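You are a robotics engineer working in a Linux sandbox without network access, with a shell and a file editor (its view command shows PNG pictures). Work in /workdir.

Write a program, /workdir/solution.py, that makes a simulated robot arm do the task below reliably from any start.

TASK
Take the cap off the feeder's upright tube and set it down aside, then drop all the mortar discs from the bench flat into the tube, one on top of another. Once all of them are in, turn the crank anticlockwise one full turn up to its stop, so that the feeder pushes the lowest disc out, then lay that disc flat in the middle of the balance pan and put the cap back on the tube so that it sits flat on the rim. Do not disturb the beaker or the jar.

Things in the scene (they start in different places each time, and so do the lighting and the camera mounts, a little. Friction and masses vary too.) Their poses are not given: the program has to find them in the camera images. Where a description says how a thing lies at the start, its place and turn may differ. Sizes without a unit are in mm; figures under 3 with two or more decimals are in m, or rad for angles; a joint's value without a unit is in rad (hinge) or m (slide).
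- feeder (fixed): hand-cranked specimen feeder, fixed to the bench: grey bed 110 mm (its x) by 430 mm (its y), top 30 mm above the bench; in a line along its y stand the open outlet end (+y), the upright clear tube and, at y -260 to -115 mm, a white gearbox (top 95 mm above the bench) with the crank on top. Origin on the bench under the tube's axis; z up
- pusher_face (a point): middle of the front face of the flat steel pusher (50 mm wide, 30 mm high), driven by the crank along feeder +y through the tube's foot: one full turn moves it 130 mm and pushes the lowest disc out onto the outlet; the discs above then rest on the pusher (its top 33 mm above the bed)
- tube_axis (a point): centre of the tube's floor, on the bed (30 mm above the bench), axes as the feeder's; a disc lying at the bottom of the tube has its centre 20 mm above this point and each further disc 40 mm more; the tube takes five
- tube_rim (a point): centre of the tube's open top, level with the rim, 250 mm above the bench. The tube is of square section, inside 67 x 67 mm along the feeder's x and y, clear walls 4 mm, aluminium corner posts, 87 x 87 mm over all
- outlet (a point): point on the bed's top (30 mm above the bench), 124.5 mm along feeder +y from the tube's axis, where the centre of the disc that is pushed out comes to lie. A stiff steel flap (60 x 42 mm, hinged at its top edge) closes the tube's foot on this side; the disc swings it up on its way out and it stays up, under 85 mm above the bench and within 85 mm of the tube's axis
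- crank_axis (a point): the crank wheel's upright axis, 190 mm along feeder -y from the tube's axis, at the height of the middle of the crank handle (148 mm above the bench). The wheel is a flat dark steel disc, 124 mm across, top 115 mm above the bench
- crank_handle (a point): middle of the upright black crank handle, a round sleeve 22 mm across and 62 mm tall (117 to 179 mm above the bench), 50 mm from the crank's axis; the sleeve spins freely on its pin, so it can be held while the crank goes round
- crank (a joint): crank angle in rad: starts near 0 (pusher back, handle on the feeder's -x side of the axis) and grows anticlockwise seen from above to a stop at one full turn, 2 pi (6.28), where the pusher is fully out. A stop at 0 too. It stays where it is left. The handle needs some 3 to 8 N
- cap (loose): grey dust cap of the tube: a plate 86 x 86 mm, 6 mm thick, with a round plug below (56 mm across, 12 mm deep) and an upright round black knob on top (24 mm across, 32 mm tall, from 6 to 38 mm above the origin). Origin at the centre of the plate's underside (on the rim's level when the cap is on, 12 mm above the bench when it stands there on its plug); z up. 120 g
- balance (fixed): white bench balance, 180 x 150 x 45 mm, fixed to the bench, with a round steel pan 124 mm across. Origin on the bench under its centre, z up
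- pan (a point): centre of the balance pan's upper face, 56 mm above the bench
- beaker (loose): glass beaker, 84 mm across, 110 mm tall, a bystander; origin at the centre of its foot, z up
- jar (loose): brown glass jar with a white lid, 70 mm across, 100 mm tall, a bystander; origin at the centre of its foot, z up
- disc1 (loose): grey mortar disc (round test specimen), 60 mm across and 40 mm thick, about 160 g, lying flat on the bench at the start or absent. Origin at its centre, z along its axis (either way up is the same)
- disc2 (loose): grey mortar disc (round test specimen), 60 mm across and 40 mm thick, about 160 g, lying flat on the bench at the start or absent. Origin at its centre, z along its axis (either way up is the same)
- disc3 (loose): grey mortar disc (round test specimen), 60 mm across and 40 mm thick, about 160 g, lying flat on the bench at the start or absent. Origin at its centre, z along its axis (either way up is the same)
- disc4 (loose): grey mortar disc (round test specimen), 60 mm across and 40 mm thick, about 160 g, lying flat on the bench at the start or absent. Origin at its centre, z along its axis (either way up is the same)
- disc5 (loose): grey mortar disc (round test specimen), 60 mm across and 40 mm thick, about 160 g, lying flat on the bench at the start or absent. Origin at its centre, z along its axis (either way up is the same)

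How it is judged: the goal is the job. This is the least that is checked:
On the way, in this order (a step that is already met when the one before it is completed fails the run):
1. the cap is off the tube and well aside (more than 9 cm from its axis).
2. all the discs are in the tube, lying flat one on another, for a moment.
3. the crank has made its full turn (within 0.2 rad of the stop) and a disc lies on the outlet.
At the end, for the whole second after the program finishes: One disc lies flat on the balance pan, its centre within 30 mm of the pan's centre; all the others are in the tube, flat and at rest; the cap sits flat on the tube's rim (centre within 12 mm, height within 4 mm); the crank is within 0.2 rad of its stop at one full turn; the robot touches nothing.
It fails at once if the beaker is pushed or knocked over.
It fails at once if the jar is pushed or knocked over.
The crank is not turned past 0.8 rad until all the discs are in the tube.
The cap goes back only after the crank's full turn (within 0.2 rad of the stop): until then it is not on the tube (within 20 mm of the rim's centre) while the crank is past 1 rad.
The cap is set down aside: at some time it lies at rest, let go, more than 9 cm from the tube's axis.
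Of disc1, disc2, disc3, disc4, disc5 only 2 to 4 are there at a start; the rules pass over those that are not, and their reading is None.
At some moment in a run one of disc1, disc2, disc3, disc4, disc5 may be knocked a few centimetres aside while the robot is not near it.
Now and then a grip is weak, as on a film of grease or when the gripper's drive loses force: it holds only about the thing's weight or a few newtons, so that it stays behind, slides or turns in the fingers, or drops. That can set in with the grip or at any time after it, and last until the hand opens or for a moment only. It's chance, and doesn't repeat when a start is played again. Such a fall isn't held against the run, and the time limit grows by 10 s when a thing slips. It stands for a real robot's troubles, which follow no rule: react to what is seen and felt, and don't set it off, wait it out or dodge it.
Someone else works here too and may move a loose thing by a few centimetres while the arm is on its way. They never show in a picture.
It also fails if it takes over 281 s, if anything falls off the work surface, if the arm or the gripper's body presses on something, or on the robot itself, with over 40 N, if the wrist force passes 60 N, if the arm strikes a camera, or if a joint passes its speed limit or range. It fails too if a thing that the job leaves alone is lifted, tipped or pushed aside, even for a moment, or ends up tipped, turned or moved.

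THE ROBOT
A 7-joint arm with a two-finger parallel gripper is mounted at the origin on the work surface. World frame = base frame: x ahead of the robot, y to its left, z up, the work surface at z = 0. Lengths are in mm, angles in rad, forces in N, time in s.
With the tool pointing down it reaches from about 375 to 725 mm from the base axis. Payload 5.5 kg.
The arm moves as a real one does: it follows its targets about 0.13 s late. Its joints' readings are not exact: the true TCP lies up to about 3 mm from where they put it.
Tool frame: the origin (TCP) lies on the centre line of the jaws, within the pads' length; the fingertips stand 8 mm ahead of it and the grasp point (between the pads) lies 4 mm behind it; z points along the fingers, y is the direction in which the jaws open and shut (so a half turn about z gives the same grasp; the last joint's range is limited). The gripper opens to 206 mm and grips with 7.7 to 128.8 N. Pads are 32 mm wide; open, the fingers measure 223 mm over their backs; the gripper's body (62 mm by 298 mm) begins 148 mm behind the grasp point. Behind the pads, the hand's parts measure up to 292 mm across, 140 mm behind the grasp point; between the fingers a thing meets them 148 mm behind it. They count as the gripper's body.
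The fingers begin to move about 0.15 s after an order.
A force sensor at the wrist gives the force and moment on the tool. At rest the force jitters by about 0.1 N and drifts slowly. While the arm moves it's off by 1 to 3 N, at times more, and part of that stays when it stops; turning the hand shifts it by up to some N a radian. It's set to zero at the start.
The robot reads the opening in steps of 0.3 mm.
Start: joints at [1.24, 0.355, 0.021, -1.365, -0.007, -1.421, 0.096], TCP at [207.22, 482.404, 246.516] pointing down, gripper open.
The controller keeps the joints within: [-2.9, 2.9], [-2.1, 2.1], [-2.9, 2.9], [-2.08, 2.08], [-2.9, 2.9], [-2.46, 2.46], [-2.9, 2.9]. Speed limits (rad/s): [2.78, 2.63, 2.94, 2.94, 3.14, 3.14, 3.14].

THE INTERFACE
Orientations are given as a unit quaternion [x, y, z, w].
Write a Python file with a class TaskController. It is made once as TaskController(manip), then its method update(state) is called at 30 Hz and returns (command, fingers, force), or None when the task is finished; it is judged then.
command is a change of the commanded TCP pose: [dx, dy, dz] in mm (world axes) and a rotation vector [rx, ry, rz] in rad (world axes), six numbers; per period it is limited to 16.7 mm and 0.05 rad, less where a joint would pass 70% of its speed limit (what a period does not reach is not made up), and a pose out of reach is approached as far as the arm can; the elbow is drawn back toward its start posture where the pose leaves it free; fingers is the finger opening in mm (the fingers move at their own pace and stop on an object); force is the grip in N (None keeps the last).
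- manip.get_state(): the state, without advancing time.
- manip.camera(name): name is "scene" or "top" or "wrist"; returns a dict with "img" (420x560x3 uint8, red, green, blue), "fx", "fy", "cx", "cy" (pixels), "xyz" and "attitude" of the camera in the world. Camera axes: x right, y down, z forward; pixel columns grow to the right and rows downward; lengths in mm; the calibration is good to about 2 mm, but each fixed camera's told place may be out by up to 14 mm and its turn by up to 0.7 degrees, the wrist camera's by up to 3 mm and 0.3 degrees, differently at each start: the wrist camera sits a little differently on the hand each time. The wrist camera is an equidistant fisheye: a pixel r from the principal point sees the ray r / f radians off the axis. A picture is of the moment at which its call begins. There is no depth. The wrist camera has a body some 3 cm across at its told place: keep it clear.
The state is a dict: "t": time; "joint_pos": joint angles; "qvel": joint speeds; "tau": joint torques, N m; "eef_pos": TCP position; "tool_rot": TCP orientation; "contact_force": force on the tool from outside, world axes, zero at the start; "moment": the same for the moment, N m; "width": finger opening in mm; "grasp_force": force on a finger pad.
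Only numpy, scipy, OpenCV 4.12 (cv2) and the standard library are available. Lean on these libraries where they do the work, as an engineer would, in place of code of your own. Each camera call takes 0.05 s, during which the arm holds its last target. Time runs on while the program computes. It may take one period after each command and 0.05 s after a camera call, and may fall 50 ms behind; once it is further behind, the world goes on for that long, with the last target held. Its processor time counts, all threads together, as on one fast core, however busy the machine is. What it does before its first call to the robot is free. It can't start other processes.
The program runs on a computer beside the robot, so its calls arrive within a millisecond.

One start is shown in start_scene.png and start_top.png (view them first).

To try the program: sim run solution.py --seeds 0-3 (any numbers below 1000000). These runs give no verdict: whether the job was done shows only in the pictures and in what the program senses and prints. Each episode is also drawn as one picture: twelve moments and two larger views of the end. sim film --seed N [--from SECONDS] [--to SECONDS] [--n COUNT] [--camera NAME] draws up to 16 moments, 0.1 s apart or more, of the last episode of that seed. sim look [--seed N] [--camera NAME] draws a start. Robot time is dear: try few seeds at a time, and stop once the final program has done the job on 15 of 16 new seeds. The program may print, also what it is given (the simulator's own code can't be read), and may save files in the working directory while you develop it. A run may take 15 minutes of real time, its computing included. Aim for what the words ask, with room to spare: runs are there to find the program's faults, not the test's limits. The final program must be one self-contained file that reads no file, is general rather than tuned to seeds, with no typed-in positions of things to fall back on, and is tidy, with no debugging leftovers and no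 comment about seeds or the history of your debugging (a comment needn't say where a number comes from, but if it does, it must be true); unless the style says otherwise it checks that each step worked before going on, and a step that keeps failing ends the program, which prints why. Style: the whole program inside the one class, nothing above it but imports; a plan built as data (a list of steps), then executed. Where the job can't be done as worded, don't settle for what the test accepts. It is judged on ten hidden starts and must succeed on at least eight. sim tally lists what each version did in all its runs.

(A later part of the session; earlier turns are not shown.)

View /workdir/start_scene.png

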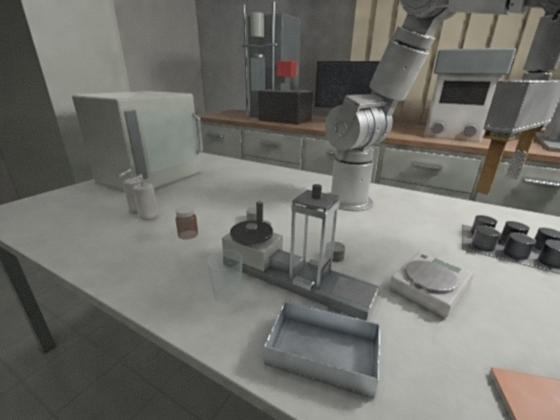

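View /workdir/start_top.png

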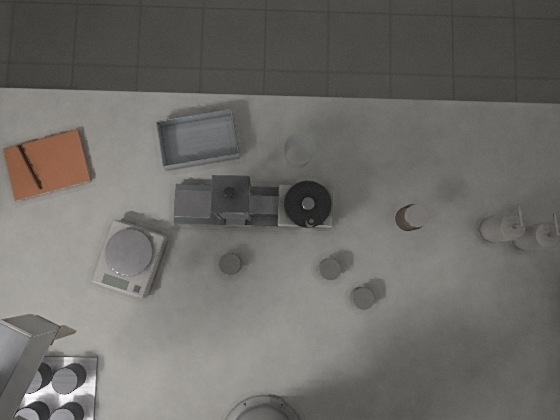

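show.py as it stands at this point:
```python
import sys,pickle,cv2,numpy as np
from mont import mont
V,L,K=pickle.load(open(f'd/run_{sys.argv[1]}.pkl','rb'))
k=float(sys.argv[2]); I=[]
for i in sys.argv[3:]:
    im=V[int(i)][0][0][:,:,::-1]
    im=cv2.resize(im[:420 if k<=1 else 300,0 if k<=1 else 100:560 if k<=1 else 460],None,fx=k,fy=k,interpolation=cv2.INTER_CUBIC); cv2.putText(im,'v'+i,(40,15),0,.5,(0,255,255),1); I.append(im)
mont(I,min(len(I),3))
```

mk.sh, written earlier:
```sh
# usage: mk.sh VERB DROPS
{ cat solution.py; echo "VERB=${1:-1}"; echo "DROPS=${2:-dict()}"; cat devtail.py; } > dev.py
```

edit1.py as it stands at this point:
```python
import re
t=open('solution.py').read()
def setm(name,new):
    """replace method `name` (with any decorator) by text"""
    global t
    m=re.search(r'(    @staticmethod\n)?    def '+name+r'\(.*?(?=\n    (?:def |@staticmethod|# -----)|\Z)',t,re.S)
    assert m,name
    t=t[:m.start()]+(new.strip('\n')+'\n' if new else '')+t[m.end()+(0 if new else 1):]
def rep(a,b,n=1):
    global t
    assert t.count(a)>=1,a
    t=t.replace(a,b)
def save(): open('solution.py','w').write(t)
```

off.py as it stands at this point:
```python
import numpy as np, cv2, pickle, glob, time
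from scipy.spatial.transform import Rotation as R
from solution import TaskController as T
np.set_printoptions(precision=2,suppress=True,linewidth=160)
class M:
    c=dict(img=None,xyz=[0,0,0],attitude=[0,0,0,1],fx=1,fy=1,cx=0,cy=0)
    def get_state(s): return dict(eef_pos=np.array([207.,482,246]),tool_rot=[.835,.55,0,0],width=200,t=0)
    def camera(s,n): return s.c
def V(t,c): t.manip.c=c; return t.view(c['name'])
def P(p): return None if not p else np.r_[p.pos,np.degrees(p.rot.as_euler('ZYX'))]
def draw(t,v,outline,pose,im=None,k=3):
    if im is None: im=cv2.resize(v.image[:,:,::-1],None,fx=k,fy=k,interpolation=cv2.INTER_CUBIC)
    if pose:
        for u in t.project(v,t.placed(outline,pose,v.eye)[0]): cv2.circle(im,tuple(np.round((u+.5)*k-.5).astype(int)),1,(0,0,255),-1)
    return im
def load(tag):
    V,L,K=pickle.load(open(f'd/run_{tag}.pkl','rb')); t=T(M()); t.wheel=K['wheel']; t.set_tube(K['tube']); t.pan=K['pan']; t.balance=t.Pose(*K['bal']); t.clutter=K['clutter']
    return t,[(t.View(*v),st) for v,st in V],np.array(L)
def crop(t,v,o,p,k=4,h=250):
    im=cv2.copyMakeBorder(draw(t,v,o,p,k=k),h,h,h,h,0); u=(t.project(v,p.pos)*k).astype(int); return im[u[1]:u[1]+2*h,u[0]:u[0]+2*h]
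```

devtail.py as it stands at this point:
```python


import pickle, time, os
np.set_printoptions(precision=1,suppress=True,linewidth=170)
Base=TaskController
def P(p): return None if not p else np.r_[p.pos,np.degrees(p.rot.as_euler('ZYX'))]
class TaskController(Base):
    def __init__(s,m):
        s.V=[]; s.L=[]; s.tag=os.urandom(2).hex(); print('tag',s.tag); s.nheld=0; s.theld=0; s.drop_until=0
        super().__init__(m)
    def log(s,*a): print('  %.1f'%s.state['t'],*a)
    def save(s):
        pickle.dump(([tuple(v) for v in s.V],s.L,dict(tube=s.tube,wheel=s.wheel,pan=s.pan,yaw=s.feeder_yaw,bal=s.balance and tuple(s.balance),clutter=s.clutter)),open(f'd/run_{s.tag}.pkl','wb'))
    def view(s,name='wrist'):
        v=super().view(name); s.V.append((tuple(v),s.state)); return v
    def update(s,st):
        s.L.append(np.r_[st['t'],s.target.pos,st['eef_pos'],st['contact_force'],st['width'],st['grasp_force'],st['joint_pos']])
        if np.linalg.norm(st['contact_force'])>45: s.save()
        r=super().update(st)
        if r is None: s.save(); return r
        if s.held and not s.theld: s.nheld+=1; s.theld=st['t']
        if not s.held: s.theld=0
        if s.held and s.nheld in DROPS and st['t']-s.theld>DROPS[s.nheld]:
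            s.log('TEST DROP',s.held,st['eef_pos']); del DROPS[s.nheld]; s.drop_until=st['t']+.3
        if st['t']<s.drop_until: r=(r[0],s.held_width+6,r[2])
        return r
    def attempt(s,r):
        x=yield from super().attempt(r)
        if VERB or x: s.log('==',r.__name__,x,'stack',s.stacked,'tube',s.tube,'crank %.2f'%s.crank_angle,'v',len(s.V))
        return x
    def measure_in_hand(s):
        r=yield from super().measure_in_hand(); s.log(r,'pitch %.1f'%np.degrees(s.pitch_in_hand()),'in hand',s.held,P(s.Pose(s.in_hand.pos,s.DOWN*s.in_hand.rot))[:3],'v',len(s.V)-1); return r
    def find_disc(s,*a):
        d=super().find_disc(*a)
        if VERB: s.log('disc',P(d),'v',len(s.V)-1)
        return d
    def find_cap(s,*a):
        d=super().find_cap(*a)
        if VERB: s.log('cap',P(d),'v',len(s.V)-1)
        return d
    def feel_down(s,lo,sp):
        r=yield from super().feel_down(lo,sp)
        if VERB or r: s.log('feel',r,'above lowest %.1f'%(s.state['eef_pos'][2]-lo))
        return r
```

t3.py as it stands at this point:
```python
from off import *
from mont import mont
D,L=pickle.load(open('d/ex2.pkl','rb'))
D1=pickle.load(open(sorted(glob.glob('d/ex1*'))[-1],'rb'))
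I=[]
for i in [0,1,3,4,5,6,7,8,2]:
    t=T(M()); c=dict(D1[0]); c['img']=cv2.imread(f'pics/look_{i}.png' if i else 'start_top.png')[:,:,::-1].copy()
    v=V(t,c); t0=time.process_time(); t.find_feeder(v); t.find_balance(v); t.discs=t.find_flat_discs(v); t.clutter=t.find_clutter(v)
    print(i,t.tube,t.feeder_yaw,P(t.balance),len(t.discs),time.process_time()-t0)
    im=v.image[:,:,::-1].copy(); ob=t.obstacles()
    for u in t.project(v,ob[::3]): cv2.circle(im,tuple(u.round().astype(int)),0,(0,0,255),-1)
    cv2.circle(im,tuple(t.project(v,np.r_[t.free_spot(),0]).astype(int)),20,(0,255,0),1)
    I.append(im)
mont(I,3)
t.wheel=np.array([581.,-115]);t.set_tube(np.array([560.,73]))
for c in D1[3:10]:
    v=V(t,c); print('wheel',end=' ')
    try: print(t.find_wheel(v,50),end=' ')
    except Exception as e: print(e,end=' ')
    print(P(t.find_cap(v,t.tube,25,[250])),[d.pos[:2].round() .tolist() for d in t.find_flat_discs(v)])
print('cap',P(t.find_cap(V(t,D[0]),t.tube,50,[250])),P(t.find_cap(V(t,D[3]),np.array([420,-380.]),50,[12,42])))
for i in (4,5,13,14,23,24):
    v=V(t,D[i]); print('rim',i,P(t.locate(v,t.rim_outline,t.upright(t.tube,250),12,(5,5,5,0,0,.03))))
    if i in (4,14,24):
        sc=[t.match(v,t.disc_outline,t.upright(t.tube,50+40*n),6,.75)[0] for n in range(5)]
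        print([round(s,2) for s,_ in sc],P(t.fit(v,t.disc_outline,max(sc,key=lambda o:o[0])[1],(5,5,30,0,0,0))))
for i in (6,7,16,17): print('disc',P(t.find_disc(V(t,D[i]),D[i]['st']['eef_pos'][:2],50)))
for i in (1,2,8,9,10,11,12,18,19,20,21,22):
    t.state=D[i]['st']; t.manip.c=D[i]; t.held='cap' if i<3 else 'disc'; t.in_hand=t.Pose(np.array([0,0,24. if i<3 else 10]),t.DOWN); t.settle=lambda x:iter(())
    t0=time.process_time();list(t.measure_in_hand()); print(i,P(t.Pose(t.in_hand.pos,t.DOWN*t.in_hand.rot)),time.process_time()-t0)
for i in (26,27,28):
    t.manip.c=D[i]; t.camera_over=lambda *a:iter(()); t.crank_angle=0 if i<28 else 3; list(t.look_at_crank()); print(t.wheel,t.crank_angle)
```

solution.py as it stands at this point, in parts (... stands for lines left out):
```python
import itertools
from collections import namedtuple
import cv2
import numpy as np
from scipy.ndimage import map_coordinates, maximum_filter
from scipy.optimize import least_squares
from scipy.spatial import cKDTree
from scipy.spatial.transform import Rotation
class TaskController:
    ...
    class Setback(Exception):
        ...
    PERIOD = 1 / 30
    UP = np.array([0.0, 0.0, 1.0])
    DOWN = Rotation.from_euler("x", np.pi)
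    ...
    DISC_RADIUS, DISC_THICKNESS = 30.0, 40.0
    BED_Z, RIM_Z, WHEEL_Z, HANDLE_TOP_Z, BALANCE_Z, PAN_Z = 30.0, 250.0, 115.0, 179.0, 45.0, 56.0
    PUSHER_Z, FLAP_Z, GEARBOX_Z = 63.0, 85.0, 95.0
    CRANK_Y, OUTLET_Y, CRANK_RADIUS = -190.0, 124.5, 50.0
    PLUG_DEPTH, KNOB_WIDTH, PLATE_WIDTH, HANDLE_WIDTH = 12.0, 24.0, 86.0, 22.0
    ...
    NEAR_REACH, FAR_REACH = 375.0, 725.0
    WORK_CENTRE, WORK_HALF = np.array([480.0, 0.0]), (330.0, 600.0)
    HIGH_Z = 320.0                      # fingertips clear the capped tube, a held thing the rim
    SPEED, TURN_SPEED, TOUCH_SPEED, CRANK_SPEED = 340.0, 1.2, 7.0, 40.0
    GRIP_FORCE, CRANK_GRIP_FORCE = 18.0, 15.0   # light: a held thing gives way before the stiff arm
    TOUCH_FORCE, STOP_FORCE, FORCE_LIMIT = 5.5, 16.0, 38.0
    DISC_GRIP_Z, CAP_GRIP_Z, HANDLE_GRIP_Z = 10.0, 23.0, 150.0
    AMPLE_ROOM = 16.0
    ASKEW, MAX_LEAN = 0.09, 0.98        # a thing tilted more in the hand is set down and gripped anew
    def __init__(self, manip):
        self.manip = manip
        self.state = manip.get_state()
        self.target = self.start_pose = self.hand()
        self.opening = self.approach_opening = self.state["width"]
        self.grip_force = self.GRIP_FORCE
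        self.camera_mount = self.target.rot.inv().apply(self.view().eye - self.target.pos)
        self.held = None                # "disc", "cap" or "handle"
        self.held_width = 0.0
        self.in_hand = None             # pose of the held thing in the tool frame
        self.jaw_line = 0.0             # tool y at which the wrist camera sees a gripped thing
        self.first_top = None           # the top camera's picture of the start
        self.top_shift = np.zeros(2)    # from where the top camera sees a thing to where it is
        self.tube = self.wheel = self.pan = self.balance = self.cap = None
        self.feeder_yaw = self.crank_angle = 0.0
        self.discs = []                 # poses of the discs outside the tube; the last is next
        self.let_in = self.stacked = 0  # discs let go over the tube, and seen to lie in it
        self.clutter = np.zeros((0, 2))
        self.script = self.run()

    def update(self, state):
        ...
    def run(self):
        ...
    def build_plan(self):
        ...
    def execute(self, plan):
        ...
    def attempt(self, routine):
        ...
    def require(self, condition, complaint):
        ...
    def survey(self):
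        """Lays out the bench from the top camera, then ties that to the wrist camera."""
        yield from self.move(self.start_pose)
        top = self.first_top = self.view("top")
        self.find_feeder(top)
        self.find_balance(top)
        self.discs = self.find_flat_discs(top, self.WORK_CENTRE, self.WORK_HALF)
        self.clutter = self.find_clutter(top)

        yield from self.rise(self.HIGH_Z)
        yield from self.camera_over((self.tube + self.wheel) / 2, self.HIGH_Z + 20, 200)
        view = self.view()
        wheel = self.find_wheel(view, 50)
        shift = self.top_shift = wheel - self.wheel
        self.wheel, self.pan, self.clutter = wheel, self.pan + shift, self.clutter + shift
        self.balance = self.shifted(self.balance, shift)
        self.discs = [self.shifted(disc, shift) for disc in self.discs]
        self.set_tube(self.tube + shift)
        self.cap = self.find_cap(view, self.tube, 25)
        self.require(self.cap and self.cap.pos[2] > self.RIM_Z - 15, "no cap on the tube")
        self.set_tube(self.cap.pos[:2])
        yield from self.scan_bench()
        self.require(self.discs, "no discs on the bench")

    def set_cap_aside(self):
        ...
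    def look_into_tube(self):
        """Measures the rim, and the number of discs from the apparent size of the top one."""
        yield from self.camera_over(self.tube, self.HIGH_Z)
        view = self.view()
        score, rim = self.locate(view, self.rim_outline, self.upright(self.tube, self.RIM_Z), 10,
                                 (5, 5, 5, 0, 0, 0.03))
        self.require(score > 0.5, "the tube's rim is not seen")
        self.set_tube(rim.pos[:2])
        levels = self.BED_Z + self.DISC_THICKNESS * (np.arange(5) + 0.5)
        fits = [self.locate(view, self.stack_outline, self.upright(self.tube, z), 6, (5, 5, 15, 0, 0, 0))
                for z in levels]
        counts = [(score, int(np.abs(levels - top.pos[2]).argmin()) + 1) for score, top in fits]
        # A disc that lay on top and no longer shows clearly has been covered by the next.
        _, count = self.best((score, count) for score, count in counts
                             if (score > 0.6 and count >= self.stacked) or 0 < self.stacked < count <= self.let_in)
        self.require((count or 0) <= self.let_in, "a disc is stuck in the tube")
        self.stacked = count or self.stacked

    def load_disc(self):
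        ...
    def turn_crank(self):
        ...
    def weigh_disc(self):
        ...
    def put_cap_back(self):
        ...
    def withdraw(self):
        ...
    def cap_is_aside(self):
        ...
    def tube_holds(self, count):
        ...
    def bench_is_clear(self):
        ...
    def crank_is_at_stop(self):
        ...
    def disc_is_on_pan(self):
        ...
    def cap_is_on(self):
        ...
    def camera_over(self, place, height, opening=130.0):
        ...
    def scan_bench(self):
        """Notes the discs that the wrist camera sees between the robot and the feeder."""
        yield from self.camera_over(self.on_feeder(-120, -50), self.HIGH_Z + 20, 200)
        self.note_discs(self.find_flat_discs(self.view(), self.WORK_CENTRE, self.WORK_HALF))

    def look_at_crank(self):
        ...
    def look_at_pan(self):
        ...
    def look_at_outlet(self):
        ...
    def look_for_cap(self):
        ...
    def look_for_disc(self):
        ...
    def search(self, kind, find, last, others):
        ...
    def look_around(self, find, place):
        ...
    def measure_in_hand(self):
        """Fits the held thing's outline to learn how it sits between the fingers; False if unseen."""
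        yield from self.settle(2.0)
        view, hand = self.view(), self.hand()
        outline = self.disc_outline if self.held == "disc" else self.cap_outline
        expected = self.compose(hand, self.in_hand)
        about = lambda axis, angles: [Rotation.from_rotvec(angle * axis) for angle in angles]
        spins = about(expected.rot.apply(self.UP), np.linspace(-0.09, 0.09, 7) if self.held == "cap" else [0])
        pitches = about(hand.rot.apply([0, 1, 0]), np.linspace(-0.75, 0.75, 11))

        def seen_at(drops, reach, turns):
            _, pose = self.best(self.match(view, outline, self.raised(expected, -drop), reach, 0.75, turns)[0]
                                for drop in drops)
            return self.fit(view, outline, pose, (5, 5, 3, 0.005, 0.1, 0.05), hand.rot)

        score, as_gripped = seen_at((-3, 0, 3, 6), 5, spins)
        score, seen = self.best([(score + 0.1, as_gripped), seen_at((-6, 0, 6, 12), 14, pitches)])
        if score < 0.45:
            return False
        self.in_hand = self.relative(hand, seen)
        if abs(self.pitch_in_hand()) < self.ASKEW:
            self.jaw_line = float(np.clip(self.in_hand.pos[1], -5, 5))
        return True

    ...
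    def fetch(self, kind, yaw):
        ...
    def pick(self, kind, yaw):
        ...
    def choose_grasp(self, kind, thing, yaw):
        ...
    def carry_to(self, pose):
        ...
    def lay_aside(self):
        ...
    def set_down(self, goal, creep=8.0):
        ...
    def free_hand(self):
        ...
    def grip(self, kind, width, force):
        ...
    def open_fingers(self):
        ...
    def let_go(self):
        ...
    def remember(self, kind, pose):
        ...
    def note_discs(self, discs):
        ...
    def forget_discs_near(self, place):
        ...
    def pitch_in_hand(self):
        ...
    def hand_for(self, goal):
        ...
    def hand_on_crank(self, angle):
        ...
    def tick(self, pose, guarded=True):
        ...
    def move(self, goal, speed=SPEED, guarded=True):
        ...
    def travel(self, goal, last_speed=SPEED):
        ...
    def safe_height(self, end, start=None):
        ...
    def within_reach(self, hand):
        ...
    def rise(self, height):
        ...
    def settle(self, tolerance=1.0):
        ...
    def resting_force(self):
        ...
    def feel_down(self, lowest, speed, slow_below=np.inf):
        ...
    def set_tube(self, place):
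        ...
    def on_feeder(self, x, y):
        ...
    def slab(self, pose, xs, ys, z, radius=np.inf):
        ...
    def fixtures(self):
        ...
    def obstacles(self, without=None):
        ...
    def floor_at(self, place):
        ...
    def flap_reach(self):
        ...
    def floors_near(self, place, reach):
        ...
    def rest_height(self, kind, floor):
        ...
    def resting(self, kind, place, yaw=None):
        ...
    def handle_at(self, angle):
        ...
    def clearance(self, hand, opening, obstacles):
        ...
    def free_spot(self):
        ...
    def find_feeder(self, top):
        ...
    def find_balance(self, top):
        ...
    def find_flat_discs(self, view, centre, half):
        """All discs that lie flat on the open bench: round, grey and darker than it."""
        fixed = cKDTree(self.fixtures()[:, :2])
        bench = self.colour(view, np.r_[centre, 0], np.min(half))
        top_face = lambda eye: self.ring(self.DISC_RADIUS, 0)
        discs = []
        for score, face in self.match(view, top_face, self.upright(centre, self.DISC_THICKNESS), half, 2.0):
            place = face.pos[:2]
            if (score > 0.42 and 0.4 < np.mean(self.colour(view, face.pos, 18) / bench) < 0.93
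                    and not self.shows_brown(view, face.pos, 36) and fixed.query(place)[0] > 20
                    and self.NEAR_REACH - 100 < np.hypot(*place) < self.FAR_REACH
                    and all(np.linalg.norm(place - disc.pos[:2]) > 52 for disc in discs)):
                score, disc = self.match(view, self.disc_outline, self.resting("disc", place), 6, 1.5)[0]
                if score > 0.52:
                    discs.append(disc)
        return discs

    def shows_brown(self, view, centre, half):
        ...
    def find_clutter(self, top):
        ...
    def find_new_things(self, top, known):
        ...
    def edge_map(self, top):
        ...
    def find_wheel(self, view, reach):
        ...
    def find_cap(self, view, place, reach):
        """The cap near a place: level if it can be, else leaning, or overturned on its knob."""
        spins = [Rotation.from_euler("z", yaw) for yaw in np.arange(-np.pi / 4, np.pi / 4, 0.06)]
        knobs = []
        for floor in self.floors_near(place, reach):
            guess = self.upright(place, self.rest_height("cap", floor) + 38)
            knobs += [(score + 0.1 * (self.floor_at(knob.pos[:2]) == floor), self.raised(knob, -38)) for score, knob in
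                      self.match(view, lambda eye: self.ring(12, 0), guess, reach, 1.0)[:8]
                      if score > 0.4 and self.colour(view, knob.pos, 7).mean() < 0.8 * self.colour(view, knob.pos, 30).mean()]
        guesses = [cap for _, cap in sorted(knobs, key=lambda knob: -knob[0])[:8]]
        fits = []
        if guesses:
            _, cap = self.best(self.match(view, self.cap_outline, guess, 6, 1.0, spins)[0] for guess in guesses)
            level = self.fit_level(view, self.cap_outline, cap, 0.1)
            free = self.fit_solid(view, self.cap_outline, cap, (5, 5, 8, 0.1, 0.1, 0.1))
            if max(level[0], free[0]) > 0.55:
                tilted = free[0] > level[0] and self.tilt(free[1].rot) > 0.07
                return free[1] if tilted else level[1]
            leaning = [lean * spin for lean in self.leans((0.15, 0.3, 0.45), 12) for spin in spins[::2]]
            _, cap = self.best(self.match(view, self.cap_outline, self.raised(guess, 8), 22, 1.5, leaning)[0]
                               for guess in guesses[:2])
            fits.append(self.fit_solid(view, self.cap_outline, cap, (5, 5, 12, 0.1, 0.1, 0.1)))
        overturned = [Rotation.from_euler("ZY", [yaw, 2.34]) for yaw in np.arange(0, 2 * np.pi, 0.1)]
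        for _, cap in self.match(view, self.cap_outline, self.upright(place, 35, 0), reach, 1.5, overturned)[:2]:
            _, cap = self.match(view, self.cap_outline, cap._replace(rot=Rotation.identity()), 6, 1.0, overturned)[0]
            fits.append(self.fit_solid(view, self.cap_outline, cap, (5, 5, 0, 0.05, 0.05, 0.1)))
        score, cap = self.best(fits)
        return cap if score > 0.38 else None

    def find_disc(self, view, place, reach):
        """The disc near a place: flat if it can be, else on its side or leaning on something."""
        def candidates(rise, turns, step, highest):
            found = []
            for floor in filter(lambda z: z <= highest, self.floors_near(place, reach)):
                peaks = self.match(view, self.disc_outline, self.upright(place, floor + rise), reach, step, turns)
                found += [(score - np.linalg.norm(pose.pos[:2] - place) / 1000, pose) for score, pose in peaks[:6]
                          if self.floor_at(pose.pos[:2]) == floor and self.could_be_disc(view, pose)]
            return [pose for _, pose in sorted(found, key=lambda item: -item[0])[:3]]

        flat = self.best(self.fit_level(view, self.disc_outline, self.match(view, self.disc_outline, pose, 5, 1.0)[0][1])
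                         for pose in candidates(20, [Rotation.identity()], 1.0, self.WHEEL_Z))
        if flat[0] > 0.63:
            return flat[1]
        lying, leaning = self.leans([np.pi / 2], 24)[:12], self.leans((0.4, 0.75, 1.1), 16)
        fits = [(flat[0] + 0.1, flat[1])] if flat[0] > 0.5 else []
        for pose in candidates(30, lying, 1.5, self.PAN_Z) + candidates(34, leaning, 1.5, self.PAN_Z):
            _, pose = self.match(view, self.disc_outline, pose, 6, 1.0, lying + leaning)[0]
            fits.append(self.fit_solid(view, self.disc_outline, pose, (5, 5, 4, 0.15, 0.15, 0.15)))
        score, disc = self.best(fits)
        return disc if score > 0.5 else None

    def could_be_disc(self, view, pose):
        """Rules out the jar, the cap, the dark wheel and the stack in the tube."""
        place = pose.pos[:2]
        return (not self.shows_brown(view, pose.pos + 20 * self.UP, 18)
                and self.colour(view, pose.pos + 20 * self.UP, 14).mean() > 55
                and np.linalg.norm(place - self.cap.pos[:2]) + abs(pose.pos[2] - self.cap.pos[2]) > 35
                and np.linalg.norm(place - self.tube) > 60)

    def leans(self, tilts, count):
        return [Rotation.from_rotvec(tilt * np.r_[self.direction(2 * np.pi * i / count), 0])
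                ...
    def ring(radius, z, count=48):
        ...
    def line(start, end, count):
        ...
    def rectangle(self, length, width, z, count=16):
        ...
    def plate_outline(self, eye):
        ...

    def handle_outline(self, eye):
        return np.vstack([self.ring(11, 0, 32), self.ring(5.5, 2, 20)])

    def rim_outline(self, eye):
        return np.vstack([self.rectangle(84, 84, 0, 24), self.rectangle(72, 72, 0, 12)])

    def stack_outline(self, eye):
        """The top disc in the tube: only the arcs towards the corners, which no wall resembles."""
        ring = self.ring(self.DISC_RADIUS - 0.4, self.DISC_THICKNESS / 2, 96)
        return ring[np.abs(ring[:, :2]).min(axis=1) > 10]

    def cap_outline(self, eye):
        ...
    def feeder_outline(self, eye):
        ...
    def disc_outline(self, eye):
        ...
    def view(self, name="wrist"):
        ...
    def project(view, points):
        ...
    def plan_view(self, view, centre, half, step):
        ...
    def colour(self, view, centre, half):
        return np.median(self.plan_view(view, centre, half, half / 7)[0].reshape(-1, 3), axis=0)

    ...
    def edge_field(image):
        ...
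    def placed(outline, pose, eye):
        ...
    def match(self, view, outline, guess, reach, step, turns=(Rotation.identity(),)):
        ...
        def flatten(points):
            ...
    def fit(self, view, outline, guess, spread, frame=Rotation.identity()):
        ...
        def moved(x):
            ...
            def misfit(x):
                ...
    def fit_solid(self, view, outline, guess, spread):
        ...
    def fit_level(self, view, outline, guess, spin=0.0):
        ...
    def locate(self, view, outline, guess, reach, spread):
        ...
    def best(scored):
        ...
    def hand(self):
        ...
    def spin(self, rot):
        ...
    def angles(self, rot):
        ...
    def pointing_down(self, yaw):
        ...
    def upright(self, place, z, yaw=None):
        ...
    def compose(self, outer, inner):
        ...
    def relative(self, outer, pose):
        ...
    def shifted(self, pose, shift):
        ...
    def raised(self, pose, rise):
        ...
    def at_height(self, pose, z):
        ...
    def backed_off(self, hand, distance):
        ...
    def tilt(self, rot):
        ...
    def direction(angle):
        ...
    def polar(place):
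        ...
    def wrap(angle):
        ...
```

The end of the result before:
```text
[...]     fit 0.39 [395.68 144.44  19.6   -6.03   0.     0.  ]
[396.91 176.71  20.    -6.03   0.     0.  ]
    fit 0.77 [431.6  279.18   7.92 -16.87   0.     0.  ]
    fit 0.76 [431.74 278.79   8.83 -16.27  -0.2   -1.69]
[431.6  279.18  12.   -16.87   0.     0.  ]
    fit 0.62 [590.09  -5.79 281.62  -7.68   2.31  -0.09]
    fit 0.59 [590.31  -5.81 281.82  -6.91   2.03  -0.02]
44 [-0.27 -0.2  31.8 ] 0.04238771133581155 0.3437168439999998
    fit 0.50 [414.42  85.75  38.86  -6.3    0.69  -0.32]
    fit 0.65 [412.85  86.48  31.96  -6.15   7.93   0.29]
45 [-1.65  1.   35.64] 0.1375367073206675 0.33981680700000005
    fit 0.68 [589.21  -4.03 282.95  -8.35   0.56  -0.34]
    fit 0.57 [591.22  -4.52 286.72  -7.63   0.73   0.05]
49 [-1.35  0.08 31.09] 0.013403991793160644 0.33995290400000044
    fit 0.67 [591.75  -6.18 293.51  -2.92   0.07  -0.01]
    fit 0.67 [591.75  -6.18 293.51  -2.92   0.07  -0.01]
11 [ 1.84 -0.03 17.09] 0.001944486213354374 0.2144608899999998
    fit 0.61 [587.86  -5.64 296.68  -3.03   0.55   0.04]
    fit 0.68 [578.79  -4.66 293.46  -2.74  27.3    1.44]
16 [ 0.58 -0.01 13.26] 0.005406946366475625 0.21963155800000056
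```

```bash
cd /workdir; sed -i 's/(score + 0.1, as_gripped)/(score + 0.15, as_gripped)/' solution.py; cat > t9.py <<'E'
from off import *
def mk(k,s):
    def edge_field(image):
        lg=np.log(image.astype(np.float32)+15)
        Y=cv2.GaussianBlur(lg.mean(2),(0,0),.8); C=cv2.GaussianBlur(np.dstack([lg[...,0]-lg[...,2],lg[...,1]-(lg[...,0]+lg[...,2])/2]),(0,0),s)*k
        sm=np.dstack([Y,C])
        gx, gy = cv2.Sobel(sm, -1, 1, 0, scale=1 / 8), cv2.Sobel(sm, -1, 0, 1, scale=1 / 8)
        xx, yy, xy = (gx * gx).sum(2), (gy * gy).sum(2), (gx * gy).sum(2)
        return np.dstack([xx - yy, 2 * xy]) / (xx + yy + 0.015 ** 2)[..., None]
    return edge_field
A=load('aa49');B=load('1a55');C=load('2277850');E=load('67c1')
cases=[(A,38,'disc_outline',[507,411,76]),(A,38,'disc_outline',[505,378,76]),(A,23,'disc_outline',[397,177,20]),(B,32,'stack_outline',[*B[0].tube,172]),(B,32,'stack_outline',[*B[0].tube,130]),(B,24,'stack_outline',[*B[0].tube,130]),(C,15,'disc_outline',[452,-57,20]),(E,22,'disc_outline',[530,114,50]),(A,43,'cap_outline',[432,279,9])]
for k,s in [(0,1),(1,1),(2,1.2),(3,1.5),(4,1.5)]:
    o=[]
    for (t,VV,_),i,n,p in cases:
        t.edge_field=mk(k,s); o.append(t.match(VV[i][0],getattr(t,n),t.upright(p[:2],p[2],-.3 if n[0]=='c' else None),5,1.)[0][0])
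    print(k,s,np.array(o))
def ch(X,i,p):
    c=np.log(X[0].plan_view(X[1][i][0],np.array(p,float),12,1.5)[0].reshape(-1,3).mean(0)); return np.round([c[0]-c[2],c[1]-(c[0]+c[2])/2],3)*100
print('A',[ch(A,*x) for x in [(9,(369,-295,40)),(13,(402,-126,40)),(18,(469,3,40)),(23,(397,177,40)),(38,(507,411,96)),(35,(602,118,70)),(10,(371,-295,40))]],'false',[ch(A,*x) for x in [(38,(439,413,96)),(35,(598,58,85)),(38,(500,280,0)),(38,(510,360,56))]])
print('C',[ch(C,*x) for x in [(14,(450,-56,40)),(15,(450,-56,40)),(27,(417,64,40)),(28,(417,64,40)),(33,(389,220,40)),(45,(587,82,70)),(54,(470,387,96))]],'false',[ch(C,*x) for x in [(47,(411,341,60)),(45,(582,20,85)),(12,(570,-125,63))]])
print('E',[ch(E,*x) for x in [(9,(405,-31,40)),(12,(419,52,40)),(17,(387,231,40)),(22,(530,114,70)),(28,(392,-128,40))]],'false',[ch(E,*x) for x in [(41,(539,75,85)),(41,(539,150,30))]])
E
python3 t9.py
```

```text
0 1 [0.51 0.46 0.67 0.57 0.44 0.57 0.66 0.92 0.74]
1 1 [0.63 0.46 0.67 0.59 0.45 0.58 0.66 0.92 0.75]
2 1.2 [0.76 0.45 0.67 0.62 0.49 0.6  0.68 0.92 0.76]
3 1.5 [0.84 0.45 0.68 0.65 0.55 0.62 0.71 0.93 0.77]
4 1.5 [0.88 0.44 0.68 0.69 0.61 0.63 0.73 0.93 0.77]
A [array([ 5.9, -0.9]), array([ 6., -1.]), array([ 5.4, -0.9]), array([ 5.7, -0.9]), array([ 5.3, -1. ]), array([ 5.5, -1. ]), array([ 7.1, -1. ])] false [array([-1. ,  9.1]), array([-3.6, -2.6]), array([ 3.1, -0.7]), array([-3. , -2.7])]
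C [array([ 3.6, -0.4]), array([ 3.7, -0.5]), array([ 3.9, -0.5]), array([ 5.4, -0.6]), array([ 3.8, -0.4]), array([ 3.7, -0.4]), array([ 3.6, -0.5])] false [array([1. , 1.3]), array([-1.3,  0.7]), array([-1.2,  0.8])]
E [array([5.3, 3.6]), array([5.5, 3.5]), array([5.4, 3.5]), array([5.3, 3.5]), array([5.4, 3.6])] false [array([-0.2, -1.5]), array([-0. , -1.6])]
```

```bash
cd /workdir; cat > e.py <<'EOF'
exec(open('edit1.py').read())
setm('edge_field','''
    @staticmethod
    def tint(colours):
        """Red against blue and green against both, whatever the brightness."""
        return np.log(np.float32(colours) + 15) @ np.float32([[1, -0.5], [0, 1], [-1, -0.5]])

    def edge_field(self, image):
        """Edges of brightness or tint as doubled-angle vectors, of length near 1 where they are clear."""
        smooth = np.dstack([cv2.GaussianBlur(np.log(np.float32(image) + 15).mean(2), (0, 0), 0.8),
                            cv2.GaussianBlur(2 * self.tint(image), (0, 0), 1.2)])
        gx, gy = cv2.Sobel(smooth, -1, 1, 0, scale=1 / 8), cv2.Sobel(smooth, -1, 0, 1, scale=1 / 8)
        xx, yy, xy = (gx * gx).sum(2), (gy * gy).sum(2), (gx * gy).sum(2)
        return np.dstack([xx - yy, 2 * xy]) / (xx + yy + 0.015 ** 2)[..., None]
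''')
rep("return np.median(self.plan_view(view, centre, half, half / 7)[0].reshape(-1, 3), axis=0)","return trim_mean(self.plan_view(view, centre, half, half / 7)[0].reshape(-1, 3), 0.3)")
rep("from scipy.spatial.transform import Rotation\n","from scipy.spatial.transform import Rotation\nfrom scipy.stats import trim_mean\n")
setm('find_disc','''
    def find_disc(self, view, place, reach):
        """The disc near a place: flat if it can be, else on its side or leaning on something."""
        def candidates(rise, turns, step, highest, tint_tolerance):
            found = []
            for floor in filter(lambda z: z <= highest, self.floors_near(place, reach)):
                peaks = self.match(view, self.disc_outline, self.upright(place, floor + rise), reach, step, turns)
                found += [(score - np.linalg.norm(pose.pos[:2] - place) / 600, pose) for score, pose in peaks[:8]
                          if self.floor_at(pose.pos[:2]) == floor and self.could_be_disc(view, pose, tint_tolerance)]
            return [pose for _, pose in sorted(found, key=lambda item: -item[0])[:3]]

        fits = []
        for pose in candidates(20, [Rotation.identity()], 1.0, self.WHEEL_Z, 0.045):
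            score, pose = self.fit_level(view, self.disc_outline, self.match(view, self.disc_outline, pose, 5, 1.0)[0][1])
            if score > 0.63:
                return pose
            if score > 0.5:
                fits.append((score + 0.1, pose))
        lying, leaning = self.leans([np.pi / 2], 24)[:12], self.leans((0.4, 0.75, 1.1), 16)
        for rise, turns, spread in ((30, lying, (5, 5, 1, 0, 0, 0.15)), (34, leaning, (5, 5, 4, 0.15, 0.15, 0.15))):
            for pose in candidates(rise, turns, 1.5, self.PAN_Z, 0.022):
                _, pose = self.match(view, self.disc_outline, self.upright(pose.pos[:2], pose.pos[2]), 6, 1.0, turns)[0]
                score, pose = self.fit_solid(view, self.disc_outline, pose, spread)
                fits.append((score + 0.05 * (turns is lying), pose))
        score, disc = self.best(fits)
        return disc if score > 0.48 else None
''')
setm('could_be_disc','''
    def could_be_disc(self, view, pose, tint_tolerance):
        """Rules out what has not the mortar's tint, the cap and the stack in the tube."""
        tint = self.tint(self.colour(view, pose.pos + 20 * self.UP, 12))
        return (np.linalg.norm(tint - self.mortar_tint) < tint_tolerance
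                and np.linalg.norm(pose.pos - self.cap.pos) > 30
                and np.linalg.norm(pose.pos[:2] - self.tube) > 60)
''')
rep('''        self.note_discs(self.find_flat_discs(self.view(), self.WORK_CENTRE, self.WORK_HALF))
''','''        view = self.view()
        discs = self.find_flat_discs(view, self.WORK_CENTRE, self.WORK_HALF)
        self.note_discs(discs)
        if discs and self.mortar_tint is None:
            self.mortar_tint = np.median([self.tint(self.colour(view, disc.pos + 20 * self.UP, 15)) for disc in discs], axis=0)
''')
rep('''self.require(self.discs, "no discs on the bench")''','''self.require(self.mortar_tint is not None, "no discs on the bench")''')
rep("        self.let_in = self","        self.mortar_tint = None\n        self.let_in = self")
save()
EOF
python3 e.py; python3 - <<'E'
t=open('/workdir/devtail.py').read()
t=t.replace("clutter=s.clutter)","clutter=s.clutter,tint=s.mortar_tint)")
t+='''
    def load_disc(s):
        if DROPS.get('side'):
            DROPS['side']-=1
            yield from s.fetch('disc',s.feeder_yaw)
            s.MAX_LEAN=1.25; s.in_hand=s.Pose(s.in_hand.pos,Rotation.from_euler('y',1.25)*s.in_hand.rot)
            spot=s.raised(s.free_spot(),16); s.log('TEST leave on side',spot.pos)
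            yield from s.travel(s.hand_for(s.raised(spot,30))); yield from s.move(s.hand_for(spot),50); yield from s.settle(); yield from s.let_go(); yield from s.rise(120)
            s.MAX_LEAN=Base.MAX_LEAN
        yield from super().load_disc()
'''
open('/workdir/devtail.py','w').write(t)
t=open('/workdir/off.py').read()
t=t.replace("t.clutter=K['clutter']","t.clutter=K['clutter']; t.mortar_tint=K.get('tint')")
open('/workdir/off.py','w').write(t)
E
sed -i '/^t.wheel=np.array/,$d; s/t.find_flat_discs(v);/t.find_flat_discs(v,t.WORK_CENTRE,t.WORK_HALF);/; /free_spot/d' t3.py; python3 t3.py
sh mk.sh 1 "{1:1.78,'side':2}"; sim run dev.py --seeds 4 | grep -v '== '
```

```text
0 [607.3  104.75] -0.05228023819471472 [470.   395.    45.   162.02   0.     0.  ] 4 1.666818957
1 [556.16  13.82] -0.12630374312676018 [550.   452.5   45.     9.95   0.     0.  ] 2 1.8971654420000004
3 [571.81 -14.4 ] -0.13025501862937983 [460.   422.5   45.    -4.03   0.     0.  ] 3 1.9320928329999996
4 [554.1   12.46] -0.03520595587503905 [557.5  357.5   45.   173.31   0.     0.  ] 3 1.8761223340000006
5 [574.31   0.6 ] -0.13025501862937983 [485.   405.    45.    -4.03   0.     0.  ] 4 1.8814952209999998
6 [602.3  102.25] -0.06558505915046853 [532.5  405.    45.    -3.76   0.     0.  ] 2 1.8715362590000009
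7 [627.3   82.25] -0.06388400972995756 [485.   365.    45.   161.35   0.     0.  ] 3 1.9581059019999998
8 [611.16 -23.68] -0.12464883225510492 [497.5  395.    45.   164.75   0.     0.  ] 2 1.945745155000001
2 [553.83  91.58] 0.09971724241217261 [472.5  420.    45.   174.16   0.     0.  ] 4 1.9066190439999993
seed 4: ran (51.91 s, 15.56 s of it while the program computed)
  peaks (forces smoothed over 0.04 s; joint_speed as a share of its limit): {'wrist_N': 5.9, 'joint_speed': 0.42}
  printed:
    tag 6816
      5.4 cap [588.7  -7.  250.   -3.2   0.    0. ] v 2
      7.7 cap [590.2  -6.7 250.   -3.2   0.    0. ] v 4
      9.6 cap [590.3  -6.8 250.   -4.5   0.    0. ] v 5
      13.3 TEST DROP cap [451.3 220.  312.8]
      15.6 cap [327.7 188.2  35.  175.1  47.4 178. ] v 6
      18.8 cap [326.3 187.2  35.  173.4  47.3 176.8] v 7
    20 s, set the cap aside: the cap slipped out of the hand; the cap is not standing aside
      20.8 cap [328.4 187.2  35.  174.2  43.1 177.7] v 8
      24.0 cap None v 9
      28.6 cap [327.2 187.5  35.  174.6  45.5 178.7] v 10
    31 s, set the cap aside: the cap is not under the hand; the cap is not standing aside
      31.3 cap [327.4 187.5  35.  174.2  45.  178.9] v 11
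      33.8 cap None v 12
      38.5 cap [328.4 187.1  35.  174.3  43.3 177.8] v 13
    41 s, set the cap aside: the cap is not under the hand; the cap is not standing aside
      41.3 cap [326.2 186.4  35.  175.6  47.2 179.8] v 14
      43.8 cap None v 15
      48.5 cap [ 328.4  186.6   35.   176.7   43.2 -178.3] v 16
    51 s, set the cap aside: the cap is not under the hand; the cap is not standing aside
    Giving up: could not set the cap aside (the cap is not under the hand; the cap is not standing aside).
seed 4 drawn, picture: /workdir/pics/film_12_4.png
1 run
```

```bash
cd /workdir; cp m.png m1.png; python3 show.py 6816 1.5 8 9; python3 -c "
import cv2,numpy as np
a=cv2.imread('m1.png')[:420,:560]; b=cv2.imread('m.png'); cv2.imwrite('m.png',np.hstack([cv2.resize(a,(600,450)),b]))"
```

View /workdir/m.png

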